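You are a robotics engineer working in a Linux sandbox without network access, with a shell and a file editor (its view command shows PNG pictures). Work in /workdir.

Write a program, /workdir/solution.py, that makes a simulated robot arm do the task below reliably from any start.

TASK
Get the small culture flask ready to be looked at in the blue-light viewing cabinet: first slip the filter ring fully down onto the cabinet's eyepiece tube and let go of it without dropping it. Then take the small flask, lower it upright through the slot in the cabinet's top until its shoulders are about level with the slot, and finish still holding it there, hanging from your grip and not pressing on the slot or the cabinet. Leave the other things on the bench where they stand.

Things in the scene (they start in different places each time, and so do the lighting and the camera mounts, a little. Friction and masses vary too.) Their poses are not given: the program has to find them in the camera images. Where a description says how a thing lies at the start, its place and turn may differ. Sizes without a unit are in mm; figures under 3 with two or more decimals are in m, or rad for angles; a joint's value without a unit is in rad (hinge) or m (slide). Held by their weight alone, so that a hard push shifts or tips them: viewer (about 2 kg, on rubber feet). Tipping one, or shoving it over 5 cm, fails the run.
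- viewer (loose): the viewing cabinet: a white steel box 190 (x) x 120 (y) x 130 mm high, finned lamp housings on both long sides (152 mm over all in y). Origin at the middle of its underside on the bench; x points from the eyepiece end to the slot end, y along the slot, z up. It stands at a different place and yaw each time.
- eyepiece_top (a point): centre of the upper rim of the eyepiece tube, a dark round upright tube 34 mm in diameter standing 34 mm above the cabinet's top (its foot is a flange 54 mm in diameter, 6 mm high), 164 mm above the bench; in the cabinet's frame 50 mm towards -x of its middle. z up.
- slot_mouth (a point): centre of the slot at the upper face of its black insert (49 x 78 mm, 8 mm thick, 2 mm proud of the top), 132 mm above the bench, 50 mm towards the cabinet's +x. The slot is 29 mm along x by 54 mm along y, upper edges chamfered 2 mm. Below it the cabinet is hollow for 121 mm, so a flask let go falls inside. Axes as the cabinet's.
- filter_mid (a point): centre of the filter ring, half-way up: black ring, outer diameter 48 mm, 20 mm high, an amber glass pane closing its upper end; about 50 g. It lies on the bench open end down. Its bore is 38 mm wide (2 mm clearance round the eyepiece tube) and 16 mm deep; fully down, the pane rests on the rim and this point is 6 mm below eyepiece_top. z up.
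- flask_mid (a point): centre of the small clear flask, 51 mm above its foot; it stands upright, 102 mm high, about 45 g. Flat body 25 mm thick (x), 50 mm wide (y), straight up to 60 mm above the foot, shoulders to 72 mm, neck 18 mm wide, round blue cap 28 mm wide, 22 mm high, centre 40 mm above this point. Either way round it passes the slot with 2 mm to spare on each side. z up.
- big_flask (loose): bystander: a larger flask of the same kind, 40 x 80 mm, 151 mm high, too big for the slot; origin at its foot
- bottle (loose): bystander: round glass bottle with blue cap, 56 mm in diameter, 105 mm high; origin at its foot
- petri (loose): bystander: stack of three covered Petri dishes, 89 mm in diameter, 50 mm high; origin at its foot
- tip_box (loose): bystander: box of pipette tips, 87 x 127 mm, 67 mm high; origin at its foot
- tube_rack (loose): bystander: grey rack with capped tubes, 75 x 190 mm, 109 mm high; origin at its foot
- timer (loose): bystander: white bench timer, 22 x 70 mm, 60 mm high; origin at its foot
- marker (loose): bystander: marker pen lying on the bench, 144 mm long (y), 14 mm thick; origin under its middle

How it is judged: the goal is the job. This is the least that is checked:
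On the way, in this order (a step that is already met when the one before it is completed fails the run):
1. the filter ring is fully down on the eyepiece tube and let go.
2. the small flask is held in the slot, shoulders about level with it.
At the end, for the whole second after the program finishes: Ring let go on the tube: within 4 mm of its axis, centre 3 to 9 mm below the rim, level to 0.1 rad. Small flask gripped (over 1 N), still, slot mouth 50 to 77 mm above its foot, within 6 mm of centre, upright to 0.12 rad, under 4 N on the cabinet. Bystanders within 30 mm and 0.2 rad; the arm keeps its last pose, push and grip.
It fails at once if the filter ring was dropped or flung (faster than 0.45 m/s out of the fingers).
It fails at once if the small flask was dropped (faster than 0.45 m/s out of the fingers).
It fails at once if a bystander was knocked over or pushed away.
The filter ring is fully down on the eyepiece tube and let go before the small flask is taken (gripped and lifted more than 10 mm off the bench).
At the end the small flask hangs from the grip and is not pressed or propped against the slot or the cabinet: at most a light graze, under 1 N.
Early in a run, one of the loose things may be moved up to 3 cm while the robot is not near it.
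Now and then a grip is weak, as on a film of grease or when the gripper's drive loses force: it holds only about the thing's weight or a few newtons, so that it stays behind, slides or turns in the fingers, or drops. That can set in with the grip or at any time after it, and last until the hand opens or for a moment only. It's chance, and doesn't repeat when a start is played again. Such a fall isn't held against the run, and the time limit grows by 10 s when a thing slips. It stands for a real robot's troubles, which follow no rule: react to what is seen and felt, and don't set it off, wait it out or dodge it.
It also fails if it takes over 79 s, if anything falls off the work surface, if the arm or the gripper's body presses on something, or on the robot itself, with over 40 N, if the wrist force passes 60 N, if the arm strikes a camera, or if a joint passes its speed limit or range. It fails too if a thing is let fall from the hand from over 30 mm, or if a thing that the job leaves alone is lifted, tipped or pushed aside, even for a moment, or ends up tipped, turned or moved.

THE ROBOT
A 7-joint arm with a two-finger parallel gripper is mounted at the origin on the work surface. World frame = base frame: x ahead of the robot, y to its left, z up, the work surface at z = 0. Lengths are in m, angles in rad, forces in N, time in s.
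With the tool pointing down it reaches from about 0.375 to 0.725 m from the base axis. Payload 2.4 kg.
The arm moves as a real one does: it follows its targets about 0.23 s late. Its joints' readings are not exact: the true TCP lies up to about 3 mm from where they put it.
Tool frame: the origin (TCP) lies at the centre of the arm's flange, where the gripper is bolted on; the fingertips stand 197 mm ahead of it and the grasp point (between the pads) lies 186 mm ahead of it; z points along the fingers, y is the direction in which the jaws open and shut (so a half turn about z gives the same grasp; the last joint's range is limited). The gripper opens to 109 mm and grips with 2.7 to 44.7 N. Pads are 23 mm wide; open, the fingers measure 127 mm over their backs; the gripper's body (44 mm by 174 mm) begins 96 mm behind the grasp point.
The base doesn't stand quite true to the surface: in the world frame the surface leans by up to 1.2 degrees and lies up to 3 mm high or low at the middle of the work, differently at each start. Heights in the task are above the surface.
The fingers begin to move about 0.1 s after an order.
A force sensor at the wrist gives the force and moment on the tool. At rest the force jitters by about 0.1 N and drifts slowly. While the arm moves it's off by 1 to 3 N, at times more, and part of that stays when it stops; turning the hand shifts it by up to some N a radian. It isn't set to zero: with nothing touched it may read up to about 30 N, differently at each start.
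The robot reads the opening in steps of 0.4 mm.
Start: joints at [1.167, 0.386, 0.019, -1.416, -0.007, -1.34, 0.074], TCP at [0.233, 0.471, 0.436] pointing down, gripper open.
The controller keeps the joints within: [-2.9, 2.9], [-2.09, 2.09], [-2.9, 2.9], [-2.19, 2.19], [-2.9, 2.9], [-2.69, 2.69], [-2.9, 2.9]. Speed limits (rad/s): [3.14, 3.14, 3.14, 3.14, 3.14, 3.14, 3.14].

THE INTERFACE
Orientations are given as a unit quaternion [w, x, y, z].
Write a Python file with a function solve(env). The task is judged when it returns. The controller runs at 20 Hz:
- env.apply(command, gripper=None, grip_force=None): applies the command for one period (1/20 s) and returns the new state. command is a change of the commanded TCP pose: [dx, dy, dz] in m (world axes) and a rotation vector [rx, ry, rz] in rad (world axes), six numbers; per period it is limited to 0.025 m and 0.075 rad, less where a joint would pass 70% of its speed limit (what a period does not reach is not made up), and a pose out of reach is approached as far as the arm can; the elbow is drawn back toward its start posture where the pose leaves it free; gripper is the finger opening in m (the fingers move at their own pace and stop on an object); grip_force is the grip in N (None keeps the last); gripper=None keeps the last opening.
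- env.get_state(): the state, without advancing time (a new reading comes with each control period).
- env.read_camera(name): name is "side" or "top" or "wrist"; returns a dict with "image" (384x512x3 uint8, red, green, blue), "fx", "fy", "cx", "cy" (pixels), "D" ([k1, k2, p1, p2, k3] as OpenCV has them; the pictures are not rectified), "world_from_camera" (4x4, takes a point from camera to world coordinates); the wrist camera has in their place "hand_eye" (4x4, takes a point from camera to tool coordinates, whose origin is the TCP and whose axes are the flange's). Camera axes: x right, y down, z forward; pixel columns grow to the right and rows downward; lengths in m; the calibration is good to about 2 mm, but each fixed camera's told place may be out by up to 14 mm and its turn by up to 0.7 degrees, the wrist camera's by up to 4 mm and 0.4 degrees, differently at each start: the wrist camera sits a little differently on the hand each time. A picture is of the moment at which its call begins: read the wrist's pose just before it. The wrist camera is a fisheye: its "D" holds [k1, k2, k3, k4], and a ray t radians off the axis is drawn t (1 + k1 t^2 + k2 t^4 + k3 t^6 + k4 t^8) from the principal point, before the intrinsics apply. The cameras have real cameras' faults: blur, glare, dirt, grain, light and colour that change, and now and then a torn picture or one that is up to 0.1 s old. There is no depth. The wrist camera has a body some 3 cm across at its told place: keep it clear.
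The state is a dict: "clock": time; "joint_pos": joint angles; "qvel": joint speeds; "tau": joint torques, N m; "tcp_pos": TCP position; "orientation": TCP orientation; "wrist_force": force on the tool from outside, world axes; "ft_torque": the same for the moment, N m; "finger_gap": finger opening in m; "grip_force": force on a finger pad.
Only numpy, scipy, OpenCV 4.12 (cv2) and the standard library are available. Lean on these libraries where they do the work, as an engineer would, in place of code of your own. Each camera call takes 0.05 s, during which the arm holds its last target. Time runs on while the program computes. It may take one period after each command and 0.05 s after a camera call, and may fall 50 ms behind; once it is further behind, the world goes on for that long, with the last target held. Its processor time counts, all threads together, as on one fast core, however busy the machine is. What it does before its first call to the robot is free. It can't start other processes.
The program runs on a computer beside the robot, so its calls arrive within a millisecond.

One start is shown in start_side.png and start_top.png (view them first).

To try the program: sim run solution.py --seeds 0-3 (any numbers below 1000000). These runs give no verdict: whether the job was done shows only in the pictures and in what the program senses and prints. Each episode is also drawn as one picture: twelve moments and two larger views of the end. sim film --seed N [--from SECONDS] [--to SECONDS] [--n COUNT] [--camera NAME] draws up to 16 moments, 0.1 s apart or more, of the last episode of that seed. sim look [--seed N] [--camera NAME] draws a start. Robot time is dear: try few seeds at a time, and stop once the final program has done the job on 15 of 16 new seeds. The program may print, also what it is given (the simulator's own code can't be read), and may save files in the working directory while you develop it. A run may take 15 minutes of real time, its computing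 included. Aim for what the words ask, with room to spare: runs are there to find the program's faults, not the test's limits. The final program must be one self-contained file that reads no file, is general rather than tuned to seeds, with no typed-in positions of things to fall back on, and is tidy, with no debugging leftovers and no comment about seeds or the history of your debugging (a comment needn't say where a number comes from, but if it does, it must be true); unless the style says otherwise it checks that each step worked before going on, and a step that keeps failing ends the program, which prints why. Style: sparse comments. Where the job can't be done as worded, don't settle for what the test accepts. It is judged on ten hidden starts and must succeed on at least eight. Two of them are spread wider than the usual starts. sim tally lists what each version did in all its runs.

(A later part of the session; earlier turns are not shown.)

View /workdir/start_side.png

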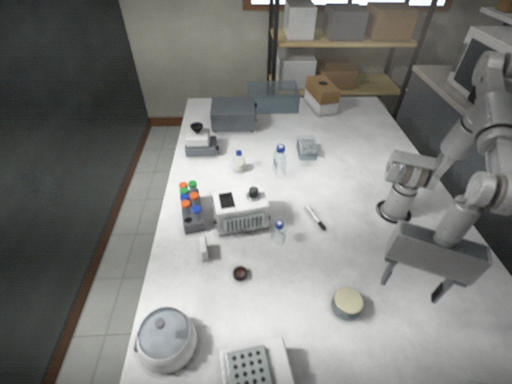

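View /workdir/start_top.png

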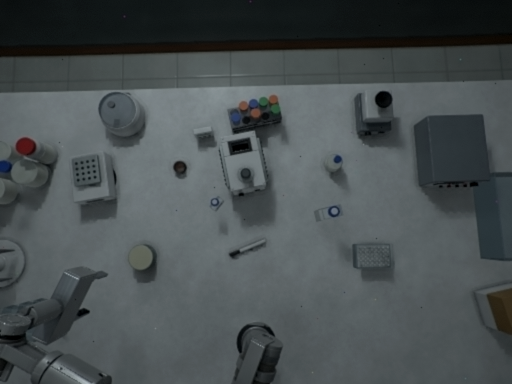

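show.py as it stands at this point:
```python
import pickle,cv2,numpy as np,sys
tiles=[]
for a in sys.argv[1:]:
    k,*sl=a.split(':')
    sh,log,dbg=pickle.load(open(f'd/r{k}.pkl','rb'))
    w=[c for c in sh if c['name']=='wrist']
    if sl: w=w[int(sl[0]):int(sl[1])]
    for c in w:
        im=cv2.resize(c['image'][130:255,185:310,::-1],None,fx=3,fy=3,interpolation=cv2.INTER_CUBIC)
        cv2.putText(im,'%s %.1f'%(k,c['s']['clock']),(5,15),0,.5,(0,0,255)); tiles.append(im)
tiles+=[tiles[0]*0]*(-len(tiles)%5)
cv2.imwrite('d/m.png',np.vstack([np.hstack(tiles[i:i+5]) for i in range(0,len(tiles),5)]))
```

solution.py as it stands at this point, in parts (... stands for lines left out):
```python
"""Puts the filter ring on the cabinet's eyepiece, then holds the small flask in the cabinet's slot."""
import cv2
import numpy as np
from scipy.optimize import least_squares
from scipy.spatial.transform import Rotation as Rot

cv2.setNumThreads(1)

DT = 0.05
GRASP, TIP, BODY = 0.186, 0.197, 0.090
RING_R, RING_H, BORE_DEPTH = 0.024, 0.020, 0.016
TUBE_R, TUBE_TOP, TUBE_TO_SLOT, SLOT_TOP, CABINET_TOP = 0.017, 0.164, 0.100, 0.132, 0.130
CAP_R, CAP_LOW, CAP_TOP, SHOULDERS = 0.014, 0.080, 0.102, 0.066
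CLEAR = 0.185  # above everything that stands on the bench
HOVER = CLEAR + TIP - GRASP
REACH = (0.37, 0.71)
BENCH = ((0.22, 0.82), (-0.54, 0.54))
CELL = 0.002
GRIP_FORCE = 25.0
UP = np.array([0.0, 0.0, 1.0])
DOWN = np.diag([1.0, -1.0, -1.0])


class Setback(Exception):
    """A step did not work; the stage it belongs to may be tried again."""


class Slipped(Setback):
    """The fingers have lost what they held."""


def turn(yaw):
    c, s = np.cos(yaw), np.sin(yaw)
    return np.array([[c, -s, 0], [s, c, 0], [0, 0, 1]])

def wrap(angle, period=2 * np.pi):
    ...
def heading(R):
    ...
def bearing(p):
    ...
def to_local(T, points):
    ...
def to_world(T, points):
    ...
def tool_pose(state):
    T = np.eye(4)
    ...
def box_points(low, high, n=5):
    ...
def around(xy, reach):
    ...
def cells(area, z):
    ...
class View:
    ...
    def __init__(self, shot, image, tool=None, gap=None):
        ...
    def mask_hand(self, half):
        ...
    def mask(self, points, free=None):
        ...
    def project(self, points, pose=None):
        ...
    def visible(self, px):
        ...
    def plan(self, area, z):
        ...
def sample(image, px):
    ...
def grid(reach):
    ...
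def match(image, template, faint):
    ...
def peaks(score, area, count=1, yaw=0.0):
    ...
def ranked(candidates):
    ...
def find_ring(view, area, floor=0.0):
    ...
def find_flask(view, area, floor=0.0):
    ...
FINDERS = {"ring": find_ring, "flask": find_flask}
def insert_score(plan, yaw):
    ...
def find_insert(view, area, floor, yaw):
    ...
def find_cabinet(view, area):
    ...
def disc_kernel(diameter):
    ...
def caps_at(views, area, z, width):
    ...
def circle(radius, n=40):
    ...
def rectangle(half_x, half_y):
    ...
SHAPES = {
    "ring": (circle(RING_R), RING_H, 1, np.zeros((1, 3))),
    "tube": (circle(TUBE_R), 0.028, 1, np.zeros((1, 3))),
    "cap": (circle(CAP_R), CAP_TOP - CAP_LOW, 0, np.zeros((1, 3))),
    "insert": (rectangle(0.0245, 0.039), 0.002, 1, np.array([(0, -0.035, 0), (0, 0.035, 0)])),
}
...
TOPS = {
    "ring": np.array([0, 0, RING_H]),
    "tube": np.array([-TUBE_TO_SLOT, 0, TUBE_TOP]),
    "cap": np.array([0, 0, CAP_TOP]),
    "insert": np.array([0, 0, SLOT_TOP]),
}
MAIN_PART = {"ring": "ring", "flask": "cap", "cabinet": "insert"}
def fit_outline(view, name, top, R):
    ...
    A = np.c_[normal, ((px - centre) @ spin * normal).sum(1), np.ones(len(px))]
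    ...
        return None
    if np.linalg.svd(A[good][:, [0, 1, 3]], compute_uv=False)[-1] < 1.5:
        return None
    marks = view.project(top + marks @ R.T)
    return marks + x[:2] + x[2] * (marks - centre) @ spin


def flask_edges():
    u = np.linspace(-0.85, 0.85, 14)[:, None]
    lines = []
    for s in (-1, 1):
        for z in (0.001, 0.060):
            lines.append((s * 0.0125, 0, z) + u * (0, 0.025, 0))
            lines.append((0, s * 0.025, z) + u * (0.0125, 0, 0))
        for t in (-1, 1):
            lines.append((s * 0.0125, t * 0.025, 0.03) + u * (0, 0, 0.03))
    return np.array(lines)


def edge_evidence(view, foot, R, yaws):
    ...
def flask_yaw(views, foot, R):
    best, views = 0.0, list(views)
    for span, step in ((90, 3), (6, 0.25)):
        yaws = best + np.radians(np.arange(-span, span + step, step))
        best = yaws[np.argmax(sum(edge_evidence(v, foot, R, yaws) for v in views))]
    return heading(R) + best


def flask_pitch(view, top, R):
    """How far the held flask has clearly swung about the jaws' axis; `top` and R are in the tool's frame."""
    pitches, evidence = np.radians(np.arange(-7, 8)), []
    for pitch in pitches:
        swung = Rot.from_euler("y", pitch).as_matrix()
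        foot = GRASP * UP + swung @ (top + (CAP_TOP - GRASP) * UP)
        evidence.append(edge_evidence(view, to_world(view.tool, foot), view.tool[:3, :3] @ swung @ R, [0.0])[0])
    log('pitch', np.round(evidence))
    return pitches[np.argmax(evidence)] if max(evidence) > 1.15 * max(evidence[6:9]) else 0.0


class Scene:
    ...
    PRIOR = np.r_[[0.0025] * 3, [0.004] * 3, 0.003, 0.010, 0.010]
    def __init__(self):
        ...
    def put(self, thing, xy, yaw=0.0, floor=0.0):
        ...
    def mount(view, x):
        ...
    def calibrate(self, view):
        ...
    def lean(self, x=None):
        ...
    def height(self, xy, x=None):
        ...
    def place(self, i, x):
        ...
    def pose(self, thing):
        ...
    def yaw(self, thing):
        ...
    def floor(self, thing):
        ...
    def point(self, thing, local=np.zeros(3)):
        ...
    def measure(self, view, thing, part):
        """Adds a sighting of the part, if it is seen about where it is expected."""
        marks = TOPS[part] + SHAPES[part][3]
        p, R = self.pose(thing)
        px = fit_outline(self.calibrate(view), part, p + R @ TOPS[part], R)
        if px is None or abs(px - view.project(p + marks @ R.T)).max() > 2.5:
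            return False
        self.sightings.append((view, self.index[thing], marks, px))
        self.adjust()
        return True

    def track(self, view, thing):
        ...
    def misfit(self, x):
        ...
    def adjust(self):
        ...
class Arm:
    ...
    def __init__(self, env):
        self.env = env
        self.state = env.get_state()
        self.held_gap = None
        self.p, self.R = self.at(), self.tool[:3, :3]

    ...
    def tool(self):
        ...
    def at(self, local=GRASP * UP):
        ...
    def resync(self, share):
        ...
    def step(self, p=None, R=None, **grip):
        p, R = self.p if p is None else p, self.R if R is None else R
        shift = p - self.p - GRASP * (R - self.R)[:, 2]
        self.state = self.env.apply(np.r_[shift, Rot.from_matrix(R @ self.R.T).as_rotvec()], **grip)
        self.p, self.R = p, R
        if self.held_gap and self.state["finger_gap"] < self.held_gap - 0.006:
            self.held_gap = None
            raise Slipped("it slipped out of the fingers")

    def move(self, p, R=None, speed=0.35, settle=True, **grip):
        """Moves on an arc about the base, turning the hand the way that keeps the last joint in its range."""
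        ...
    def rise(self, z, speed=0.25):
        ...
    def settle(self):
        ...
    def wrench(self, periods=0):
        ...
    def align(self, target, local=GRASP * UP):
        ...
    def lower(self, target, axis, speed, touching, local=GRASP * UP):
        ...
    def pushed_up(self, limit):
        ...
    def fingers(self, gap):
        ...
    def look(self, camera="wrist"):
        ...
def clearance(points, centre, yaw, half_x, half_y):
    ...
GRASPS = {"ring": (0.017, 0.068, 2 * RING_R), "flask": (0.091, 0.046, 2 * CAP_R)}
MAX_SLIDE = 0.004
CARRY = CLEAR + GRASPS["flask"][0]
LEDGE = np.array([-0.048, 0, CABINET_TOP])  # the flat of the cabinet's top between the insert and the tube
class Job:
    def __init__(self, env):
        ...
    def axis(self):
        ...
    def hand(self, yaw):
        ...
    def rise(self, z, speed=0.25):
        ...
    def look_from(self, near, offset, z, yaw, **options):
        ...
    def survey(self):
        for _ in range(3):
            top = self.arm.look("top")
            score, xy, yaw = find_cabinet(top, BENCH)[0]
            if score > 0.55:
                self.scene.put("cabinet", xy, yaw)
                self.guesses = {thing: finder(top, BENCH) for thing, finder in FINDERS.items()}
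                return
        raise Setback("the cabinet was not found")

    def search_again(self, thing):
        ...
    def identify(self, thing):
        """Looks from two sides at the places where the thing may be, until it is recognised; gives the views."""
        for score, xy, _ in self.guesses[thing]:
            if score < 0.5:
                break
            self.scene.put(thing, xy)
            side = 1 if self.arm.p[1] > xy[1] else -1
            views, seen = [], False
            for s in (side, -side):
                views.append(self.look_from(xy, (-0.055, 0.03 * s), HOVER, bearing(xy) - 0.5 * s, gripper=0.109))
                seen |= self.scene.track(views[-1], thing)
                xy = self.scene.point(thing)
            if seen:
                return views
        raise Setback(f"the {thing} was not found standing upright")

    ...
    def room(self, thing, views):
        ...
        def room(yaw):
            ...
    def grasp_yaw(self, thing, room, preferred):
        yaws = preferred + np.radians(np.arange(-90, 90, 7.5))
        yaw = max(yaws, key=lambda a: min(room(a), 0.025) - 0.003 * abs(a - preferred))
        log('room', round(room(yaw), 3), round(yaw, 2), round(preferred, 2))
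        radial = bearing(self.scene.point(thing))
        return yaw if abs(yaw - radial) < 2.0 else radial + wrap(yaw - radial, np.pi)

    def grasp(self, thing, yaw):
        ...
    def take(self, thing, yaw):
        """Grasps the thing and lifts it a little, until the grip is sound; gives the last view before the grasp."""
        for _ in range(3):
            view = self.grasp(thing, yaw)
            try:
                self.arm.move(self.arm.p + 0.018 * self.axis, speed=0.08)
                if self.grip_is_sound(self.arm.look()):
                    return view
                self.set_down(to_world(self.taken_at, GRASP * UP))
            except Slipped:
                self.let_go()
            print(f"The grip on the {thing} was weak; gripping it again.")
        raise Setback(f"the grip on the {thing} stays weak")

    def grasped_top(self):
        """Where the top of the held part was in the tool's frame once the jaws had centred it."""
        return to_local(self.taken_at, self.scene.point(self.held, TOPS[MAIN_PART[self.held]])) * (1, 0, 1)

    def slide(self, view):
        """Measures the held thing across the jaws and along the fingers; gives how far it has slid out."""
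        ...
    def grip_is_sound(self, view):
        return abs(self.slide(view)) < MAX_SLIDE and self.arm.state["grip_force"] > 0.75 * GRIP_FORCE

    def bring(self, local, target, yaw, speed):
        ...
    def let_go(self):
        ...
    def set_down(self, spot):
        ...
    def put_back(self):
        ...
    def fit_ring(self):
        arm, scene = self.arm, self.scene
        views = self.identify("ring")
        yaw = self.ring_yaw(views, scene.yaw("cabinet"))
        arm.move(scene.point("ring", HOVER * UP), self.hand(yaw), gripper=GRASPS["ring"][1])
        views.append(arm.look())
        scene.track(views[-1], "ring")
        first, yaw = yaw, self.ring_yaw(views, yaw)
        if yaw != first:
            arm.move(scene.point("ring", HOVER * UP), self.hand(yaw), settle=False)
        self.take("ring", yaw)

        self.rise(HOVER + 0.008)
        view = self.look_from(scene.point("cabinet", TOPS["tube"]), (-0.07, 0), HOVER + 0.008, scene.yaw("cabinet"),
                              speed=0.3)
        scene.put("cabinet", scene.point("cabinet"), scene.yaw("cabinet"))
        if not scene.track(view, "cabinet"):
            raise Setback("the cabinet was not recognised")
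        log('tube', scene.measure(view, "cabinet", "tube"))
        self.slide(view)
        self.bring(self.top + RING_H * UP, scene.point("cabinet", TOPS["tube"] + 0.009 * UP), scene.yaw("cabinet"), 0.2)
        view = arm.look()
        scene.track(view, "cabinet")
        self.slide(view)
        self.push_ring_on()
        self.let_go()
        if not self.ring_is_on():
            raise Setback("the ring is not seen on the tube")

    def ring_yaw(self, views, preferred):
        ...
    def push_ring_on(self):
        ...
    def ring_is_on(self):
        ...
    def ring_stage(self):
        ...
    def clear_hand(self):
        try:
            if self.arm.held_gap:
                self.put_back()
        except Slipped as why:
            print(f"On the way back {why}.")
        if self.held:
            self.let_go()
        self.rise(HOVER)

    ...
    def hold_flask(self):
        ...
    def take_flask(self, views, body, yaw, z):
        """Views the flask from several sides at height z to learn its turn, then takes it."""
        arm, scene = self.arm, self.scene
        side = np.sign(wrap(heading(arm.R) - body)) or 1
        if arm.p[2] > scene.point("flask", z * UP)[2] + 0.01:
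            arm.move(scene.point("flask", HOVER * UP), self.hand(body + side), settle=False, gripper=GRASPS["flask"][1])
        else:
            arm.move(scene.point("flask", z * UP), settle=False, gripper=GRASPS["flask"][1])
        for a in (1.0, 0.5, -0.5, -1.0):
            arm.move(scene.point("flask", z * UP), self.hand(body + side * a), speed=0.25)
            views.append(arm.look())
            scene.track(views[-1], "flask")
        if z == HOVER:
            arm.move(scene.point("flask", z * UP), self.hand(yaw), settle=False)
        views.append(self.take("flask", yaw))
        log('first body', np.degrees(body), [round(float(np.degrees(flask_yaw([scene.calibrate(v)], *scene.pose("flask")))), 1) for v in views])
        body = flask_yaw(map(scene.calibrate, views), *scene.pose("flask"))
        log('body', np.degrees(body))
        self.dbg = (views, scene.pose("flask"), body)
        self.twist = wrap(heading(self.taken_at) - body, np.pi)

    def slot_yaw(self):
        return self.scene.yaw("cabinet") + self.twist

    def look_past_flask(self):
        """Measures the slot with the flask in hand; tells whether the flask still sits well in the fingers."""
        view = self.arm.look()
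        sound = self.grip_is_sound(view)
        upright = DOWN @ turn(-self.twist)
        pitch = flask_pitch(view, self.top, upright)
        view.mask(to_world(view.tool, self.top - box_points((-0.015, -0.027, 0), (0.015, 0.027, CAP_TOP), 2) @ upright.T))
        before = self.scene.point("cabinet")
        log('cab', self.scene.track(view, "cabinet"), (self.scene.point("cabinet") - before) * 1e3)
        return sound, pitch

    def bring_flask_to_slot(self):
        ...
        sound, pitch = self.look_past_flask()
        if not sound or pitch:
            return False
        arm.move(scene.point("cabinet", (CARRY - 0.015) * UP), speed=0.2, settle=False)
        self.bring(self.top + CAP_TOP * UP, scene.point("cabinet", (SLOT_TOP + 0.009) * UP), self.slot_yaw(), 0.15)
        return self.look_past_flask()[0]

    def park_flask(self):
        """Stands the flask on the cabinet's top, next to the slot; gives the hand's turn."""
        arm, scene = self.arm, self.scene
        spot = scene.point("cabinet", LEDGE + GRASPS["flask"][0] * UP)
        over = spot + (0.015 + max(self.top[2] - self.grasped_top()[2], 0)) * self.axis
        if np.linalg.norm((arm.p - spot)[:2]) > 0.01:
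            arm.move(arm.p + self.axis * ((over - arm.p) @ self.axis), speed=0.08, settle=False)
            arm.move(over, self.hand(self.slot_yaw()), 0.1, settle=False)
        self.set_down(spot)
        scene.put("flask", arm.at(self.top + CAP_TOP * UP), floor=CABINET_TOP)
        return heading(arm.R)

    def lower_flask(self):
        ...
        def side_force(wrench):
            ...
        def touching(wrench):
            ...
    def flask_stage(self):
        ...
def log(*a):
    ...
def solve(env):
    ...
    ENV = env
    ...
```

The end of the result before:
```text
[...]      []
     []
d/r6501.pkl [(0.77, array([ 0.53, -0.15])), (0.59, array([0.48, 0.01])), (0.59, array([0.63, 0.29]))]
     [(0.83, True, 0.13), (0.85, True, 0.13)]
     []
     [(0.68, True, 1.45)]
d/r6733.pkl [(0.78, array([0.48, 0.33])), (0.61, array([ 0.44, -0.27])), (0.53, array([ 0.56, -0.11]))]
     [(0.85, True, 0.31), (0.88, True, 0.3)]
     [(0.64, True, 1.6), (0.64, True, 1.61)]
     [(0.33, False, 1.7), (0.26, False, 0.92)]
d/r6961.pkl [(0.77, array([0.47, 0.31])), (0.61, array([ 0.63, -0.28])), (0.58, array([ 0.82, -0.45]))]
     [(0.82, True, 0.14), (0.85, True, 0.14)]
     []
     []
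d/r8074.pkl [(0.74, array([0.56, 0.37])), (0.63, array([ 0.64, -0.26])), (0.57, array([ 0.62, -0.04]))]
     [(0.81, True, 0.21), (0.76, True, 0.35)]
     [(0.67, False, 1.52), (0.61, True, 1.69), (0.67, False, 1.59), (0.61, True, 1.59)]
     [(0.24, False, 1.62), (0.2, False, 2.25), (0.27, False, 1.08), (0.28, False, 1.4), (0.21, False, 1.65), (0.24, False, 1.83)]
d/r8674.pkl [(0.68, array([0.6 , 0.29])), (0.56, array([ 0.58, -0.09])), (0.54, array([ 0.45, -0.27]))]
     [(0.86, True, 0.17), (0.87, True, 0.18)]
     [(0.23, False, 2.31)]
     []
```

```bash
cd /workdir; python3 - <<'E'
s=open('solution.py').read()
def rep(a,b):
    global s
    assert s.count(a)==1,(s.count(a),a); s=s.replace(a,b)
rep('''def flask_edges():''','''def has_white_centre(view, top):
    """Tells a flask's cap from the all-blue caps of bottles and tubes."""
    blue = view.log[..., 2] - view.log[..., 0]
    centre, rim = (sample(blue, view.project(top + circle(r)[0])[None]).mean() for r in (0.003, 0.0115))
    return centre < rim


def flask_edges():''')
rep('''        self.sightings.append((view, self.index''','''        if part == "cap" and not has_white_centre(view, p + R @ TOPS[part]):
            return False
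        self.sightings.append((view, self.index''')
rep('''        self.held_gap = None
        self.p, self.R = self.at()''','''        self.held_gap, self.least_grip = None, 0.0
        self.p, self.R = self.at()''')
rep('''            raise Slipped("it slipped out of the fingers")
''','''            raise Slipped("it slipped out of the fingers")
        if self.state["grip_force"] < self.least_grip:
            raise Slipped("the grip has lost its force")
''')
rep('"""The fingers have lost what they held."""','"""The fingers are losing, or have lost, what they held."""')
rep("GRIP_FORCE = 25.0","GRIP_FORCE, WEAK_GRIP = 25.0, 19.0")
rep("> 0.75 * GRIP_FORCE","> WEAK_GRIP")
a=s.index("        for _ in range(3):\n            view = self.grasp(thing"); b=s.index("    def grasped_top")
s=s[:a]+'''        arm = self.arm
        for _ in range(3):
            view = self.grasp(thing, yaw)
            arm.least_grip = WEAK_GRIP
            with suppress(Slipped):
                arm.move(arm.p + 0.018 * self.axis, speed=0.08)
                if self.grip_is_sound(arm.look()):
                    arm.least_grip = 0.0
                    return view
            arm.least_grip = 0.0
            print(f"The grip on the {thing} is weak; gripping it again.")
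            with suppress(Slipped):
                if arm.held_gap:
                    arm.move(to_world(self.taken_at, (GRASP - 0.001) * UP), speed=0.04)
            self.let_go()
        raise Setback(f"the grip on the {thing} stays weak")

'''+s[b:]
rep("import cv2\n","from contextlib import suppress\n\nimport cv2\n")
rep('''        try:
            if self.arm.held_gap:
                self.put_back()
        except Slipped as why:
            print(f"On the way back {why}.")
''','''        if self.arm.held_gap:
            with suppress(Slipped):
                self.put_back()
''')
rep('''        radial = bearing(self.scene.point(thing))
        return yaw if''','''        if room(yaw) < -0.015:
            raise Setback(f"there is no room for the hand at the {thing}")
        radial = bearing(self.scene.point(thing))
        return yaw if''')
rep('''        log('tube', scene.measure(view, "cabinet", "tube"))''','''        scene.measure(view, "cabinet", "tube")''')
rep("(1.0, 0.5, -0.5, -1.0)","(0.9, 0.45, -0.45, -0.9)")
rep("self.hand(body + side), settle=False, gripper","self.hand(body + 0.9 * side), settle=False, gripper")
rep("if score < 0.5:\n                break","if score < 0.45:\n                break")
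a=s.index("    def look_past_flask"); b=s.index("    def park_flask")
s=s[:a]+'''    def look_past_flask(self, check_swing=False):
        """Measures the slot with the flask in hand; tells whether the flask still sits well in the fingers."""
        view, upright = self.arm.look(), DOWN @ turn(-self.twist)
        sound = self.grip_is_sound(view) and not (check_swing and has_swung(view, self.top, upright))
        outline = box_points((-0.015, -0.027, -CAP_TOP), (0.015, 0.027, 0), 2)
        view.mask(to_world(view.tool, self.top + outline @ upright.T))
        self.scene.measure(view, "cabinet", "insert") or check_swing and self.scene.track(view, "cabinet")
        return sound

    def bring_flask_to_slot(self):
        arm, scene = self.arm, self.scene
        if not scene.floor("flask"):
            self.rise(CARRY)
            arm.move(scene.point("cabinet", LEDGE * (1, 1, 0) + CARRY * UP), self.hand(self.slot_yaw()), 0.3)
            if not self.look_past_flask(check_swing=True):
                return False
            arm.move(scene.point("cabinet", (CARRY - 0.015) * UP), speed=0.2, settle=False)
        self.bring(self.top + CAP_TOP * UP, scene.point("cabinet", (SLOT_TOP + 0.009) * UP), self.slot_yaw(), 0.15)
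        return self.look_past_flask()

'''+s[b:]
rep("def look_past_flask(self, check_swing=False)","def look_past_flask(self, after_carry=False)")
rep("not (check_swing and has","not (after_carry and has")
rep('''        self.scene.measure(view, "cabinet", "insert") or check_swing and self.scene.track(view, "cabinet")
''','''        if after_carry:
            self.scene.track(view, "cabinet")
        else:
            self.scene.measure(view, "cabinet", "insert")
''')
rep("check_swing=True","after_carry=True")
rep('''def flask_pitch(view, top, R):
    """How far the held flask has clearly swung about the jaws' axis; `top` and R are in the tool's frame."""
    pitches, evidence = np.radians(np.arange(-7, 8)), []
    for pitch in pitches:
''','''def has_swung(view, top, R):
    """Has the held flask clearly swung about the jaws' axis? `top` and R are in the tool's frame."""
    evidence = []
    for pitch in np.radians(np.arange(-6, 7)):
''')
rep("    return pitches[np.argmax(evidence)] if max(evidence) > 1.15 * max(evidence[6:9]) else 0.0","    return max(evidence) > 1.15 * max(evidence[5:8])")
open('solution.py','w').write(s)
E
cat > inj.py <<'E'
exec(open('/workdir/dev.py').read())
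J=G['Job']; UP=G['UP']
def install(mode):
    once=set()
    def first(k):
        if k in once: return False
        once.add(k); return True
    pr,lf,lp=J.push_ring_on,J.lower_flask,J.look_past_flask
    if mode==0:   # ring 3.5 mm off; flask 2.8 mm off along x and 3 deg
        def f(s): s.top=s.top+(-0.0035,0,0); return pr(s)
        J.push_ring_on=f
        def g(s):
            if first('f'): s.scene.x[s.scene.index['cabinet']]+=0.003; s.twist+=0.06
            return lf(s)
        J.lower_flask=g
    if mode==1:   # yaw 14 deg off: blocked
        def g(s):
            if first('f'): s.twist+=0.25; s.arm.move(s.arm.p,s.hand(s.slot_yaw()))
            return lf(s)
        J.lower_flask=g
    if mode==2:   # unsound after carry; y 3 mm off
        def h(s,after_carry=False): return lp(s,after_carry) and not first('h')
        J.look_past_flask=h
        def g(s):
            if first('f'): s.scene.x[s.scene.index['cabinet']+1]+=0.003
            return lf(s)
        J.lower_flask=g
    if mode==3:   # bottle ranked first; ring put back once
        idf=J.identify
        def i(s,t):
            if t=='flask' and first('i'): s.guesses[t]=[s.guesses[t][1],s.guesses[t][0]]
            return idf(s,t)
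        J.identify=i
        def f(s):
            if first('r'): raise G['Setback']('injected')
            return pr(s)
        J.push_ring_on=f
base=solve
def solve(env):
    import os
    for m in range(4):
        try: os.close(os.open('/workdir/d/lock%d'%m,os.O_CREAT|os.O_EXCL)); break
        except FileExistsError: pass
    print('MODE',m); install(m); base(env)
E
rm -f d/lock*; time sim run inj.py --seeds 100-103
```

```text
seed 100: ran (69.47 s, 1.42 s of it while the program computed)
  peaks (forces smoothed over 0.04 s; joint_speed as a share of its limit): {'wrist_N': 10.08, 'joint_speed': 0.46}
  printed:
    MODE 0
    4.2 search ring 0.86 [ 0.666 -0.256] [0.008 0.016]
    6.0 search cabinet 0.83 [ 0.594 -0.1  ] [0.008 0.022]
    6.0 room 0.045 -0.35 -0.35
    7.7 search cabinet 0.42 [ 0.649 -0.209] [ 0.058 -0.11 ]
    7.7 not seen cabinet
    7.7 room 0.047 -0.35 -0.35
    11.1 gap 0.047336 25.001035941313603
    12.2 grip 0 [ -0.049  -0.    182.868] [ 0.     0.581 -2.463] 25.0
    15.6 grip 0 [  0.127  -0.    182.223] [ 0.    -0.099 -2.794] 25.0
    17.0 grip 0 [  0.109  -0.    182.418] [ 0.     0.133 -1.805] 25.0
    20.1 ring depth True [ 0.428  0.033 13.231]
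    22.3 on tube 0.79 [4. 0.] [ 1.542 -1.874 -0.398 -1.87   1.008  2.087 -0.537 -7.488 -2.192]
    24.1 search flask 0.83 [0.544 0.332] [-0.01  0.03]
    26.0 room 0.077 1.04 1.04
    36.0 gap 0.027548 25.000176429748535
    37.1 grip 0 [  0.09    0.    174.471] [ 0.    -0.31  -0.381] 25.0
    37.2 first body 59.49977241094731 [62.5, 59.8, 62.5, 60.8, 59.3, 59.3, 60.0]
    37.3 body 60.250012500841805
    40.9 grip 0 [  0.09    0.    174.471] [ 0.    -0.411 -0.687] 25.0
    40.9 pitch [29. 33. 36. 45. 57. 67. 73. 70. 61. 52. 48. 43. 40.]
    43.2 grip 0 [  0.081   0.    174.522] [ 0.    -0.356 -0.525] 25.0
    45.8 lower True [-0.296 -0.026  0.635] [-0.73   0.421  0.006] 10.05 -0.012
    The flask does not hang freely in the slot; taking it again.
    59.5 gap 0.027548 25.000147819519043
    60.6 grip False [  0.153  -0.    174.949] [0. 0. 0.] 25.0
    60.7 first body -15.713281691312648 [-13.3, -13.5, -11.8, 83.2, -13.5]
    60.8 body -12.750478469994999
    62.1 grip 0 [  0.153  -0.    174.949] [ 0.    -0.253 -0.013] 25.0
    65.1 lower False [-0.379  0.274 -8.003] [ 0.006 -0.002 -0.   ] 0.31 0.003
    65.2 grip 0 [  0.147  -0.    174.973] [ 0.    -0.209 -0.185] 25.0
    67.6 lower False [ -0.685  -0.111 -66.241] [-0.015 -0.007  0.   ] 0.09 -0.0
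    67.8 grip 0 [  0.147  -0.    174.973] [ 0.    -0.283  0.068] 25.0
    67.8 done
    REC 441
seed 101: ran (67.82 s, 1.32 s of it while the program computed)
  peaks (forces smoothed over 0.04 s; joint_speed as a share of its limit): {'wrist_N': 10.04, 'joint_speed': 0.48}
  printed:
    MODE 1
    2.3 search ring 0.92 [0.458 0.286] [0.002 0.008]
    4.0 search ring 0.91 [0.437 0.269] [-0.02  -0.018]
    4.0 room 0.058 -0.0 -0.0
    5.8 room 0.059 -0.0 -0.0
    9.2 gap 0.04656 25.000622507868684
    10.4 grip 0 [  0.062  -0.    182.757] [0.    0.865 0.644] 25.0
    13.3 grip 0 [  0.036  -0.    182.701] [0.    0.861 0.638] 25.0
    14.7 grip 0 [ -0.07   -0.    183.501] [0.    0.576 0.715] 25.0
    18.0 ring depth True [ 0.161  0.171 14.73 ]
    20.2 on tube 0.83 [0. 0.] [ 0.326 -1.111  0.593 -2.024  3.429  7.58   0.898  5.803 -7.03 ]
    22.0 search flask 0.78 [0.666 0.202] [0.006 0.004]
    23.7 room 0.031 -0.1 -0.1
    33.7 gap 0.027548 24.995401203632355
    34.9 grip 0 [ -0.002  -0.    174.537] [ 0.    -0.035  0.149] 25.0
    35.0 first body -5.74872502947751 [-4.7, -7.0, -3.0, -3.7, -7.2, -6.7, -5.2]
    35.1 body -5.248956166128573
    37.9 grip 0 [ -0.002  -0.    174.537] [ 0.    -0.016  0.108] 25.0
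    37.9 pitch [48. 60. 67. 69. 66. 69. 78. 81. 75. 64. 55. 53. 63.]
    39.9 grip 0 [  0.012  -0.    174.719] [ 0.    -0.23  -0.177] 25.0
    43.5 lower True [-0.151 -0.073 -0.071] [-0.449  0.311 -0.005] 9.9 0.002
    The flask does not hang freely in the slot; taking it again.
    57.2 gap 0.027548 24.99881476163864
    58.3 grip False [  0.567   0.    174.696] [0. 0. 0.] 25.0
    58.4 first body 2.9329340259849643 [16.3, 16.8, 18.8, -79.5, 18.5]
    58.4 body 17.751478772074346
    59.8 grip 0 [  0.567   0.    174.696] [ 0.    -0.321  0.057] 25.0
    63.2 lower False [-0.208 -0.551 -7.607] [-0.009 -0.006 -0.   ] 0.05 0.008
    63.4 grip 0 [  0.567   0.    174.701] [ 0.    -0.039 -0.035] 25.0
    65.9 lower False [  0.402  -0.193 -65.986] [ 0.02  -0.024  0.   ] 0.12 0.003
    66.0 grip 0 [  0.567   0.    174.701] [ 0.    -0.187  0.373] 25.0
    66.0 done
    REC 7197
seed 102: stopped at 79.00 s: out of time (79.0 s, 1.23 s of it while the program computed)
  peaks (forces smoothed over 0.04 s; joint_speed as a share of its limit): {'wrist_N': 13.75, 'joint_speed': 0.46}
  printed:
    MODE 3
    2.6 search ring 0.68 [0.576 0.284] [-0.024 -0.01 ]
    4.5 room 0.072 -0.17 -0.17
    6.3 room 0.072 -0.17 -0.17
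    8.9 touch [ 0.    -0.     0.005]
    Trying the ring again: the fingers met something on the way down to the ring.
    11.4 guesses [(0.7629311084747314, array([0.57 , 0.284]), 0.0), (0.48399490118026733, array([ 0.636, -0.216]), 0.0), (0.4668228030204773, array([0.782, 0.2  ]), 0.0)]
    14.6 room 0.07 -0.17 -0.17
    16.2 room 0.07 -0.17 -0.17
    18.9 touch [-0.    -0.     0.003]
    20.8 gap 0.046948 24.9812602494967
    22.0 grip 0 [ -1.05    0.    189.886] [ 0.    -1.532 -0.108] 25.0
    25.6 search cabinet 0.91 [ 0.618 -0.068] [-0.012 -0.008]
    25.7 grip 0 [ -1.249   0.    190.167] [ 0.    -1.369 -0.616] 25.0
    27.1 grip 0 [ -1.056   0.    189.605] [ 0.    -1.588  0.771] 25.0
    Trying the ring again: injected.
    36.6 on tube 0.47 [20.  6.] [-0.601 -2.53  -2.045 -4.535 -3.369  2.44  -3.349 -2.393 -3.452]
    37.9 guesses [(0.8938212990760803, array([0.58 , 0.292]), 0.0), (0.7814382314682007, array([0.57 , 0.274]), 0.0), (0.5156320929527283, array([ 0.66 , -0.044]), 0.0)]
    39.7 search ring 0.79 [0.57  0.284] [-0.01  -0.008]
    41.6 room 0.074 -0.12 -0.12
    43.1 room 0.076 -0.12 -0.12
    45.8 touch [ 0.    -0.     0.002]
    47.8 gap 0.04656 24.97935032022042
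    48.9 grip 0 [ -1.478   0.    189.678] [ 0.    -1.749 -0.156] 25.0
    52.8 grip 0 [ -1.386   0.    189.277] [ 0.    -1.844 -0.121] 25.0
    54.2 grip 0 [ -1.348   0.    189.142] [ 0.    -1.818  0.519] 25.0
    58.5 ring depth False [ 0.063  0.02  20.538]
    60.6 on tube 0.78 [4. 0.] [-0.293 -2.868 -2.158 -6.226 -4.366  3.424 -3.616 -0.493 -0.623]
    62.4 search flask 0.62 [ 0.51 -0.29] [-0.012 -0.01 ]
    62.4 not seen flask
    64.1 search flask 0.62 [ 0.51  -0.288] [-0.012 -0.008]
    64.1 not seen flask
    65.3 search flask 0.77 [ 0.61  -0.212] [-0.01 -0.01]
    67.5 room 0.032 -0.62 -0.62
    77.9 gap 0.027548 24.998322129249573
seed 103: ran (80.0 s, 1.2 s of it while the program computed)
  peaks (forces smoothed over 0.04 s; joint_speed as a share of its limit): {'wrist_N': 9.76, 'joint_speed': 0.46}
  printed:
    MODE 2
    4.2 search ring 0.89 [ 0.576 -0.362] [-0.002 -0.03 ]
    6.5 room 0.045 0.17 0.17
    7.7 room 0.048 0.17 0.17
    11.1 gap 0.04656 24.995573841915757
    The grip on the ring is weak; gripping it again.
    15.8 gap 0.04656 24.997678933432326
    17.0 grip 0 [ -0.487  -0.    183.36 ] [ 0.     0.615 -1.46 ] 25.0
    21.2 search cabinet 0.93 [0.516 0.104] [ 0.002 -0.02 ]
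    21.2 grip 0 [ -0.522  -0.    183.535] [ 0.     1.163 -1.363] 25.0
    22.6 grip 0 [ -0.708   0.    184.248] [ 0.     1.443 -1.346] 25.0
    25.2 ring depth True [ 0.223 -0.024 17.513]
    27.4 on tube 0.79 [ 2. -2.] [ 2.08  -2.588 -0.861  0.1    0.247 -0.06  -1.326  0.176  0.285]
    29.3 search flask 0.86 [ 0.556 -0.216] [ 0.018 -0.006]
    31.1 room 0.209 -0.36 -0.36
    41.0 gap 0.027548 24.997494220733643
    42.1 grip 0 [  0.738  -0.    174.501] [ 0.     0.205 -0.368] 25.0
    42.2 first body -20.749999568468525 [-22.0, -20.3, -20.5, -20.5, -20.3, -17.5, -19.8]
    42.3 body -20.500011865521166
    45.5 grip 0 [  0.738  -0.    174.501] [ 0.     0.066 -0.259] 25.0
    45.5 pitch [39. 42. 47. 55. 68. 81. 87. 87. 80. 72. 63. 56. 50.]
    The flask is not held soundly; gripping it again.
    51.4 gap 0.027548 24.999793767929077
    52.6 grip False [  0.282  -0.    174.8  ] [0. 0. 0.] 25.0
    53.9 grip 0 [  0.282  -0.    174.8  ] [ 0.   -0.21  3.57] 25.0
    55.7 lower True [-0.517 -0.272 -3.15 ] [-0.165  0.641  0.001] 8.9 0.014
    The flask does not hang freely in the slot; taking it again.
    69.8 gap 0.027548 24.99954789876938
    71.0 grip False [  0.093  -0.    174.873] [0. 0. 0.] 25.0
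    71.0 first body 12.115277475627003 [-65.5, 11.7, 10.7, 12.0, 11.0]
    71.1 body 11.24996076447453
    72.4 grip 0 [  0.093  -0.    174.873] [0.    0.195 0.279] 25.0
    75.5 lower False [-0.281 -0.041 -7.665] [0.012 0.014 0.   ] -0.13 0.003
    75.7 grip 0 [  0.084  -0.    174.912] [0.    0.06  0.484] 25.0
    78.2 lower False [  0.112   0.056 -66.052] [0.005 0.048 0.   ] -0.14 0.006
    78.3 grip 0 [  0.084  -0.    174.912] [0.    0.018 0.583] 25.0
    78.3 done
    REC 4749
seed 100 drawn, picture: /workdir/pics/film_18_100.png
seed 101 drawn, picture: /workdir/pics/film_18_101.png
seed 102 drawn, picture: /workdir/pics/film_18_102.png
seed 103 drawn, picture: /workdir/pics/film_18_103.png
4 run

real	1m47.395s
user	0m0.022s
sys	0m0.017s
```

```bash
cd /workdir; sim film --seed 102 --from 6 --to 10 --n 4 --camera side; sim film --seed 102 --from 6 --to 22 --n 8 --camera wrist; sim look --seed 102 --camera top; ls -t pics | head -3
```

View /workdir/pics/film_18_102.png

```text
picture: /workdir/pics/part_2_102.png
picture: /workdir/pics/part_3_102.png
picture: /workdir/pics/look_64.png
look_64.png
part_3_102.png
part_2_102.png
```

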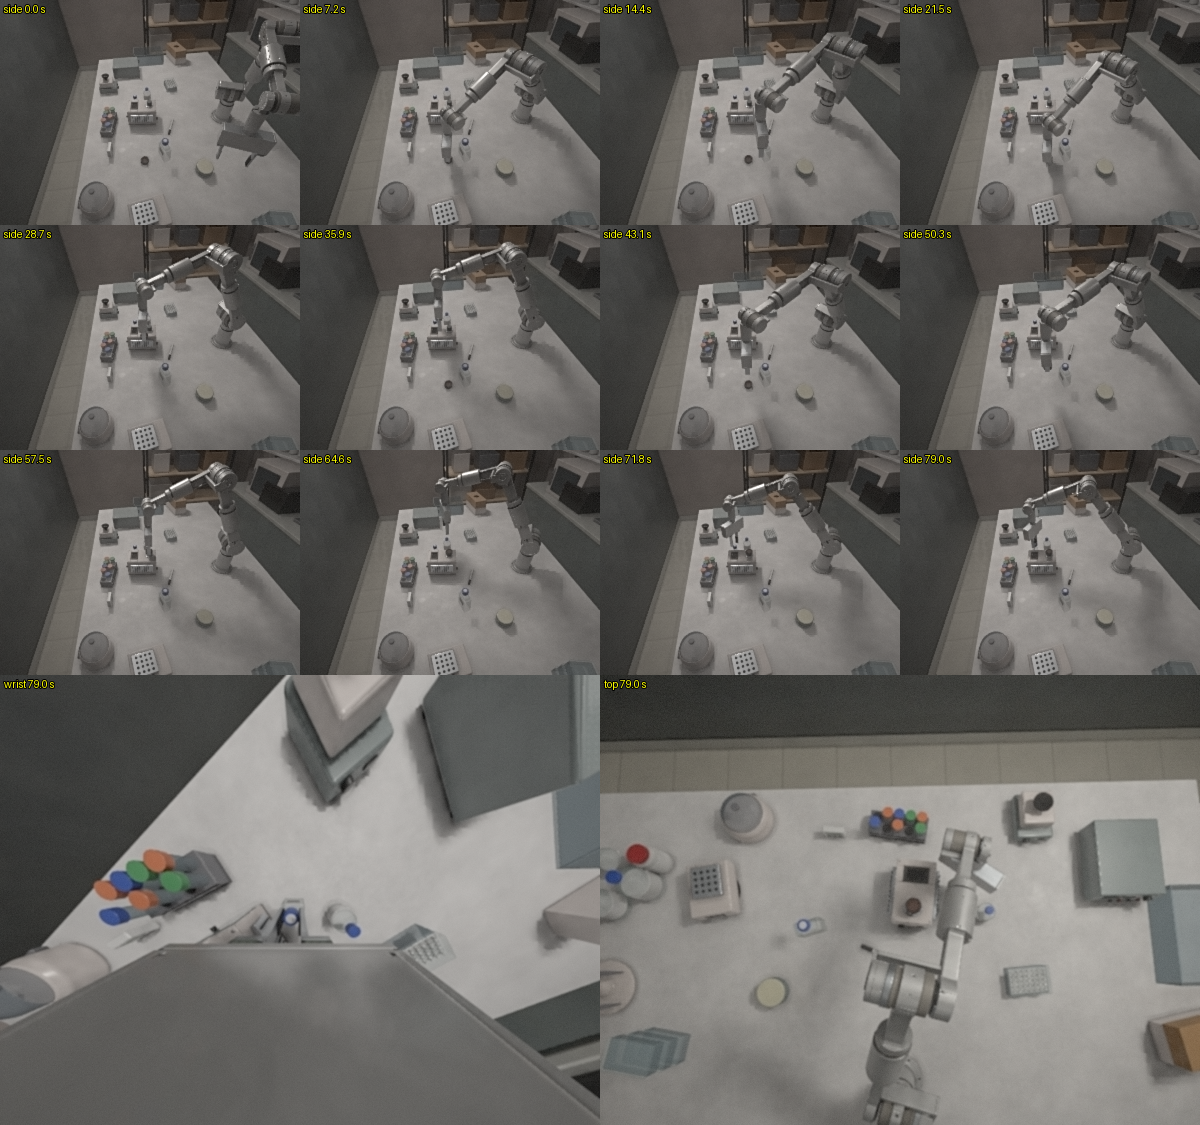

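```bash
cd /workdir; sim run dev.py --seeds 102 | tee d/o.txt; k=$(grep REC d/o.txt | awk '{print $2}'); python3 show.py $k:0:15
```

View /workdir/d/m.png

```text
seed 102: ran (58.12 s, 1.07 s of it while the program computed)
  peaks (forces smoothed over 0.04 s; joint_speed as a share of its limit): {'wrist_N': 16.96, 'joint_speed': 0.46}
  printed:
    2.7 search ring 0.69 [0.576 0.284] [-0.024 -0.01 ]
    4.5 room 0.072 -0.17 -0.17
    6.3 room 0.074 -0.17 -0.17
    8.8 touch [0.    0.    0.007]
    Trying the ring again: the fingers met something on the way down to the ring.
    11.3 guesses [(0.7673826217651367, array([0.57 , 0.284]), 0.0), (0.4804529845714569, array([ 0.636, -0.218]), 0.0), (0.46179574728012085, array([0.782, 0.21 ]), 0.0)]
    14.5 room 0.072 -0.17 -0.17
    16.1 room 0.072 -0.17 -0.17
    18.8 touch [-0.    -0.     0.003]
    20.7 gap 0.046948 24.979288946333327
    21.9 grip 0 [ -1.177   0.    190.313] [ 0.    -1.608 -0.349] 25.0
    25.4 search cabinet 0.9 [ 0.618 -0.068] [-0.012 -0.008]
    25.4 grip 0 [ -1.17    0.    189.957] [ 0.    -1.768 -0.551] 25.0
    27.1 grip 0 [ -1.155   0.    189.948] [ 0.    -1.776  0.444] 25.0
    30.1 ring depth False [ 0.051  0.106 21.514]
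    32.2 on tube 0.77 [6. 0.] [-0.644 -2.396 -2.265 -3.899 -3.177  2.815 -3.33  -1.886 -4.725]
    33.8 search flask 0.83 [ 0.61  -0.214] [-0.01  -0.012]
    35.5 room 0.032 -0.62 -0.62
    45.4 gap 0.027548 24.99628186225891
    46.5 grip 0 [  0.766  -0.    174.432] [ 0.    -0.482  0.08 ] 25.0
    46.6 first body -35.50022851932246 [-35.8, -35.0, -36.8, -36.8, -35.0, -35.3, -34.0]
    46.7 body -35.50003922543157
    49.4 grip 0 [  0.766  -0.    174.432] [ 0.    -0.429  0.436] 25.0
    49.4 pitch [52. 64. 69. 70. 72. 82. 82. 75. 65. 60. 63. 69. 77.]
    51.4 grip 0 [  0.762  -0.    174.476] [ 0.    -0.39   0.023] 25.0
    53.6 lower False [ 0.007  0.024 -7.752] [-0.001 -0.008 -0.   ] 0.03 0.002
    53.8 grip 0 [  0.758  -0.    174.531] [ 0.    -0.474  0.102] 25.0
    56.2 lower False [  0.007   0.205 -66.151] [-0.014  0.007  0.   ] -0.09 -0.0
    56.4 grip 0 [  0.758  -0.    174.531] [ 0.    -0.601  0.048] 25.0
    56.4 done
    REC 4734
seed 102 drawn, picture: /workdir/pics/film_19_102.png
1 run
```

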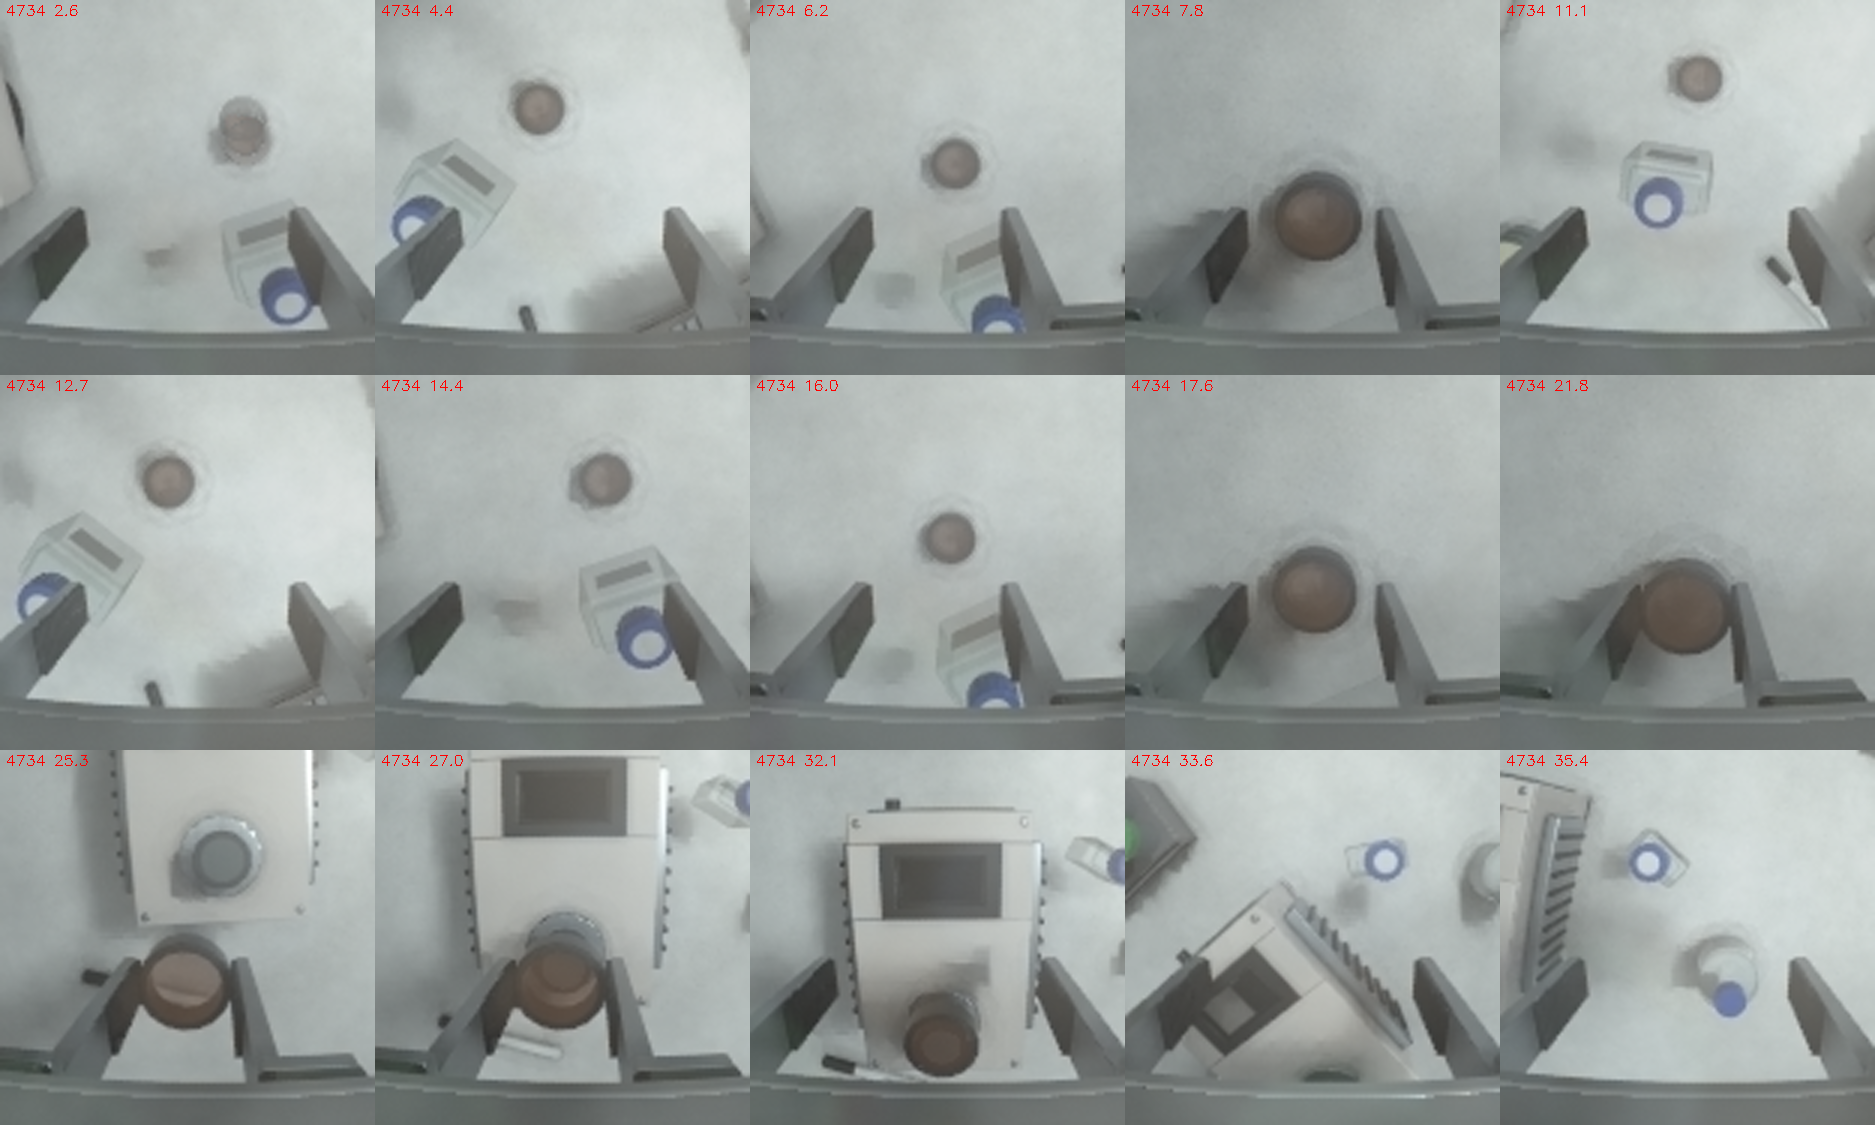

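```bash
cd /workdir; cat > t8.py <<'E'
import solution
from solution import *
import pickle,sys
solution.log=lambda *a:None
np.set_printoptions(precision=2,suppress=True,linewidth=200)
sh,lg,dbg=pickle.load(open(f'd/r4734.pkl','rb'))
W=[View(c,c['image'],tool_pose(c['s']),c['s']['finger_gap']) for c in sh if c['name']=='wrist']
top=View(sh[0],sh[0]['image'])
for use in ([0,1,2,3],[1,2,3],[5,6,7,8],[1,2,3,4,5,6,7,8]):
    S=Scene(); S.put('ring',(.57,.284))
    print([S.track(W[i],'ring') for i in use],S.x*1e3,S.point('ring')*1e3,S.misfit(S.x))
S.put('cabinet',*find_cabinet(top,BENCH)[0][1:]); S.put('flask',find_flask(top,BENCH)[0][1])
for i in (10,11,12): S.track(W[i],'cabinet')
S.measure(W[10],'cabinet','tube')
for i in range(13,20): S.track(W[i],'flask')
print(S.x[:9]*1e3,S.point('ring')*1e3,S.misfit(S.x))
for s,c,k in lg:
    if 8.4<s['clock']<9.2 or 18.4<s['clock']<19.2: print('%.2f'%s['clock'],to_world(tool_pose(s),TIP*UP)*1e3,s['wrist_force'],s['ft_torque'])
E
python3 t8.py
```

```text
[True, True, True, True] [ -0.75  -2.62  -2.66  -2.22  -3.05  -0.13  -4.07  -0.61 -12.08 568.33 281.51  -0.17   0.  ] [568.33 281.51  -7.65] [ 0.84 -0.18 -0.05  0.04 -0.09  0.33 -0.12 -0.05]
[True, True, True] [ -2.49  -1.48  -0.4   -1.49  -1.75   0.07  -0.41  -0.09  -1.28 569.84 279.8   -0.02   0.  ] [569.84 279.8   -0.79] [ 0.02  0.04  0.08 -0.01 -0.07  0.01]
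[True, True, True, True] [ -1.06  -1.72  -1.04  -3.24  -2.1    0.88  -1.58  -0.33  -4.87 570.25 280.1   -0.08   0.  ] [570.25 280.1   -3.03] [-0.02  0.03  0.13 -0.04  0.07  0.08 -0.13 -0.03]
[True, True, True, True, True, True, True, True] [ -1.08  -2.14  -1.27  -3.78  -3.16   1.61  -1.74  -0.36  -5.36 569.82 280.34  -0.09   0.  ] [569.82 280.34  -3.34] [ 0.02  0.14 -0.1   0.08 -0.12 -0.04  0.12 -0.04 -0.1  -0.09  0.14 -0.03  0.11  0.06 -0.01 -0.01]
[-2.12 -1.17 -1.92 -2.51 -1.5   4.17 -2.99 -1.76  7.01] [569.71 280.03  -1.11] [-0.13  0.23 -0.04  0.06 -0.15 -0.07  0.09 -0.05 -0.25  0.    0.2  -0.17  0.17  0.03 -0.06 -0.04 -0.2  -0.03  0.22 -0.16 -0.17  0.04  0.24  0.03 -0.17  0.11 -0.01 -0.06  0.09  0.03  0.08  0.02  0.06
 -0.13  0.03 -0.05  0.06  0.04  0.03  0.09 -0.07  0.05 -0.    0.06]
8.42 [568.83 282.1   19.  ] [ 7.42 -4.87 -0.95] [-0.   -0.03 -0.03]
8.47 [568.74 282.03  16.93] [ 7.36 -5.1  -1.12] [-0.01 -0.02 -0.03]
8.52 [568.67 281.95  14.77] [ 6.77 -4.68 -1.58] [ 0.   -0.02 -0.03]
8.57 [568.61 281.89  12.57] [ 7.19 -5.26 -1.59] [ 0.   -0.02 -0.03]
8.62 [568.55 281.85  10.36] [ 7.25 -5.25 -0.61] [-0.01 -0.02 -0.03]
8.67 [568.51 281.79   8.13] [ 6.82 -4.63 -0.92] [-0.   -0.02 -0.03]
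8.72 [568.47 281.75   5.9 ] [ 7.43 -4.91 -0.7 ] [-0.   -0.03 -0.03]
8.77 [568.63 281.67   4.76] [ 6.53 -5.74  3.54] [ 0.17 -0.02  0.03]
8.82 [568.62 281.68   4.66] [ 4.99 -5.93 16.19] [0.47 0.48 0.07]
8.87 [568.63 281.68   4.66] [ 3.96 -5.94 14.47] [0.34 0.58 0.05]
8.92 [568.64 281.67   4.65] [ 3.45 -6.04 16.94] [0.39 0.65 0.04]
8.97 [568.59 281.68   4.7 ] [ 5.13 -5.42 12.49] [0.37 0.31 0.  ]
9.02 [568.59 281.69   4.83] [ 6.72 -5.26  4.15] [ 0.15  0.04 -0.03]
9.07 [567.7  281.33   5.3 ] [ 8.01 -5.38 -1.65] [ 0.03 -0.08 -0.03]
9.12 [565.42 280.29   8.14] [ 7.27 -5.71 -2.05] [-0.   -0.   -0.03]
9.17 [564.44 279.7   14.46] [ 6.64 -6.13 -1.22] [-0.04  0.04 -0.03]
18.42 [569.56 280.47  13.9 ] [ 7.78 -5.13 -1.1 ] [-0.01 -0.02 -0.03]
18.47 [569.58 280.49  11.69] [ 8.09 -5.8  -0.66] [-0.01 -0.02 -0.03]
18.52 [569.59 280.49   9.46] [ 7.79 -5.51 -1.03] [-0.01 -0.02 -0.04]
18.57 [569.58 280.5    7.3 ] [ 7.76 -5.62 -1.17] [ 0.   -0.02 -0.03]
18.62 [569.52 280.49   5.44] [ 6.91 -5.45 -0.94] [-0.01 -0.02 -0.03]
18.67 [569.6  280.46   4.53] [ 6.84 -4.54  2.35] [ 0.05  0.06 -0.03]
18.72 [569.62 280.45   4.45] [ 6.49 -4.92  6.87] [ 0.27  0.1  -0.01]
18.77 [569.63 280.47   4.44] [ 6.01 -5.32  8.9 ] [0.28 0.21 0.  ]
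18.82 [569.63 280.46   4.44] [ 5.95 -5.48  8.78] [0.25 0.26 0.  ]
18.87 [569.64 280.46   4.43] [ 5.62 -5.5   9.7 ] [0.25 0.31 0.  ]
18.92 [569.62 280.45   4.43] [ 6.13 -5.31  9.28] [ 0.31  0.19 -0.01]
18.97 [569.61 280.46   4.44] [ 6.48 -5.01  9.29] [ 0.36  0.09 -0.02]
19.02 [569.6  280.45   4.43] [ 6.57 -4.97  9.88] [ 0.37  0.1  -0.02]
19.07 [569.6  280.45   4.43] [ 6.55 -5.1  10.27] [ 0.38  0.11 -0.02]
19.12 [569.6  280.46   4.44] [ 6.72 -5.08  9.54] [ 0.36  0.1  -0.02]
19.17 [569.6  280.46   4.45] [ 6.8  -5.    8.77] [ 0.32  0.08 -0.02]
```

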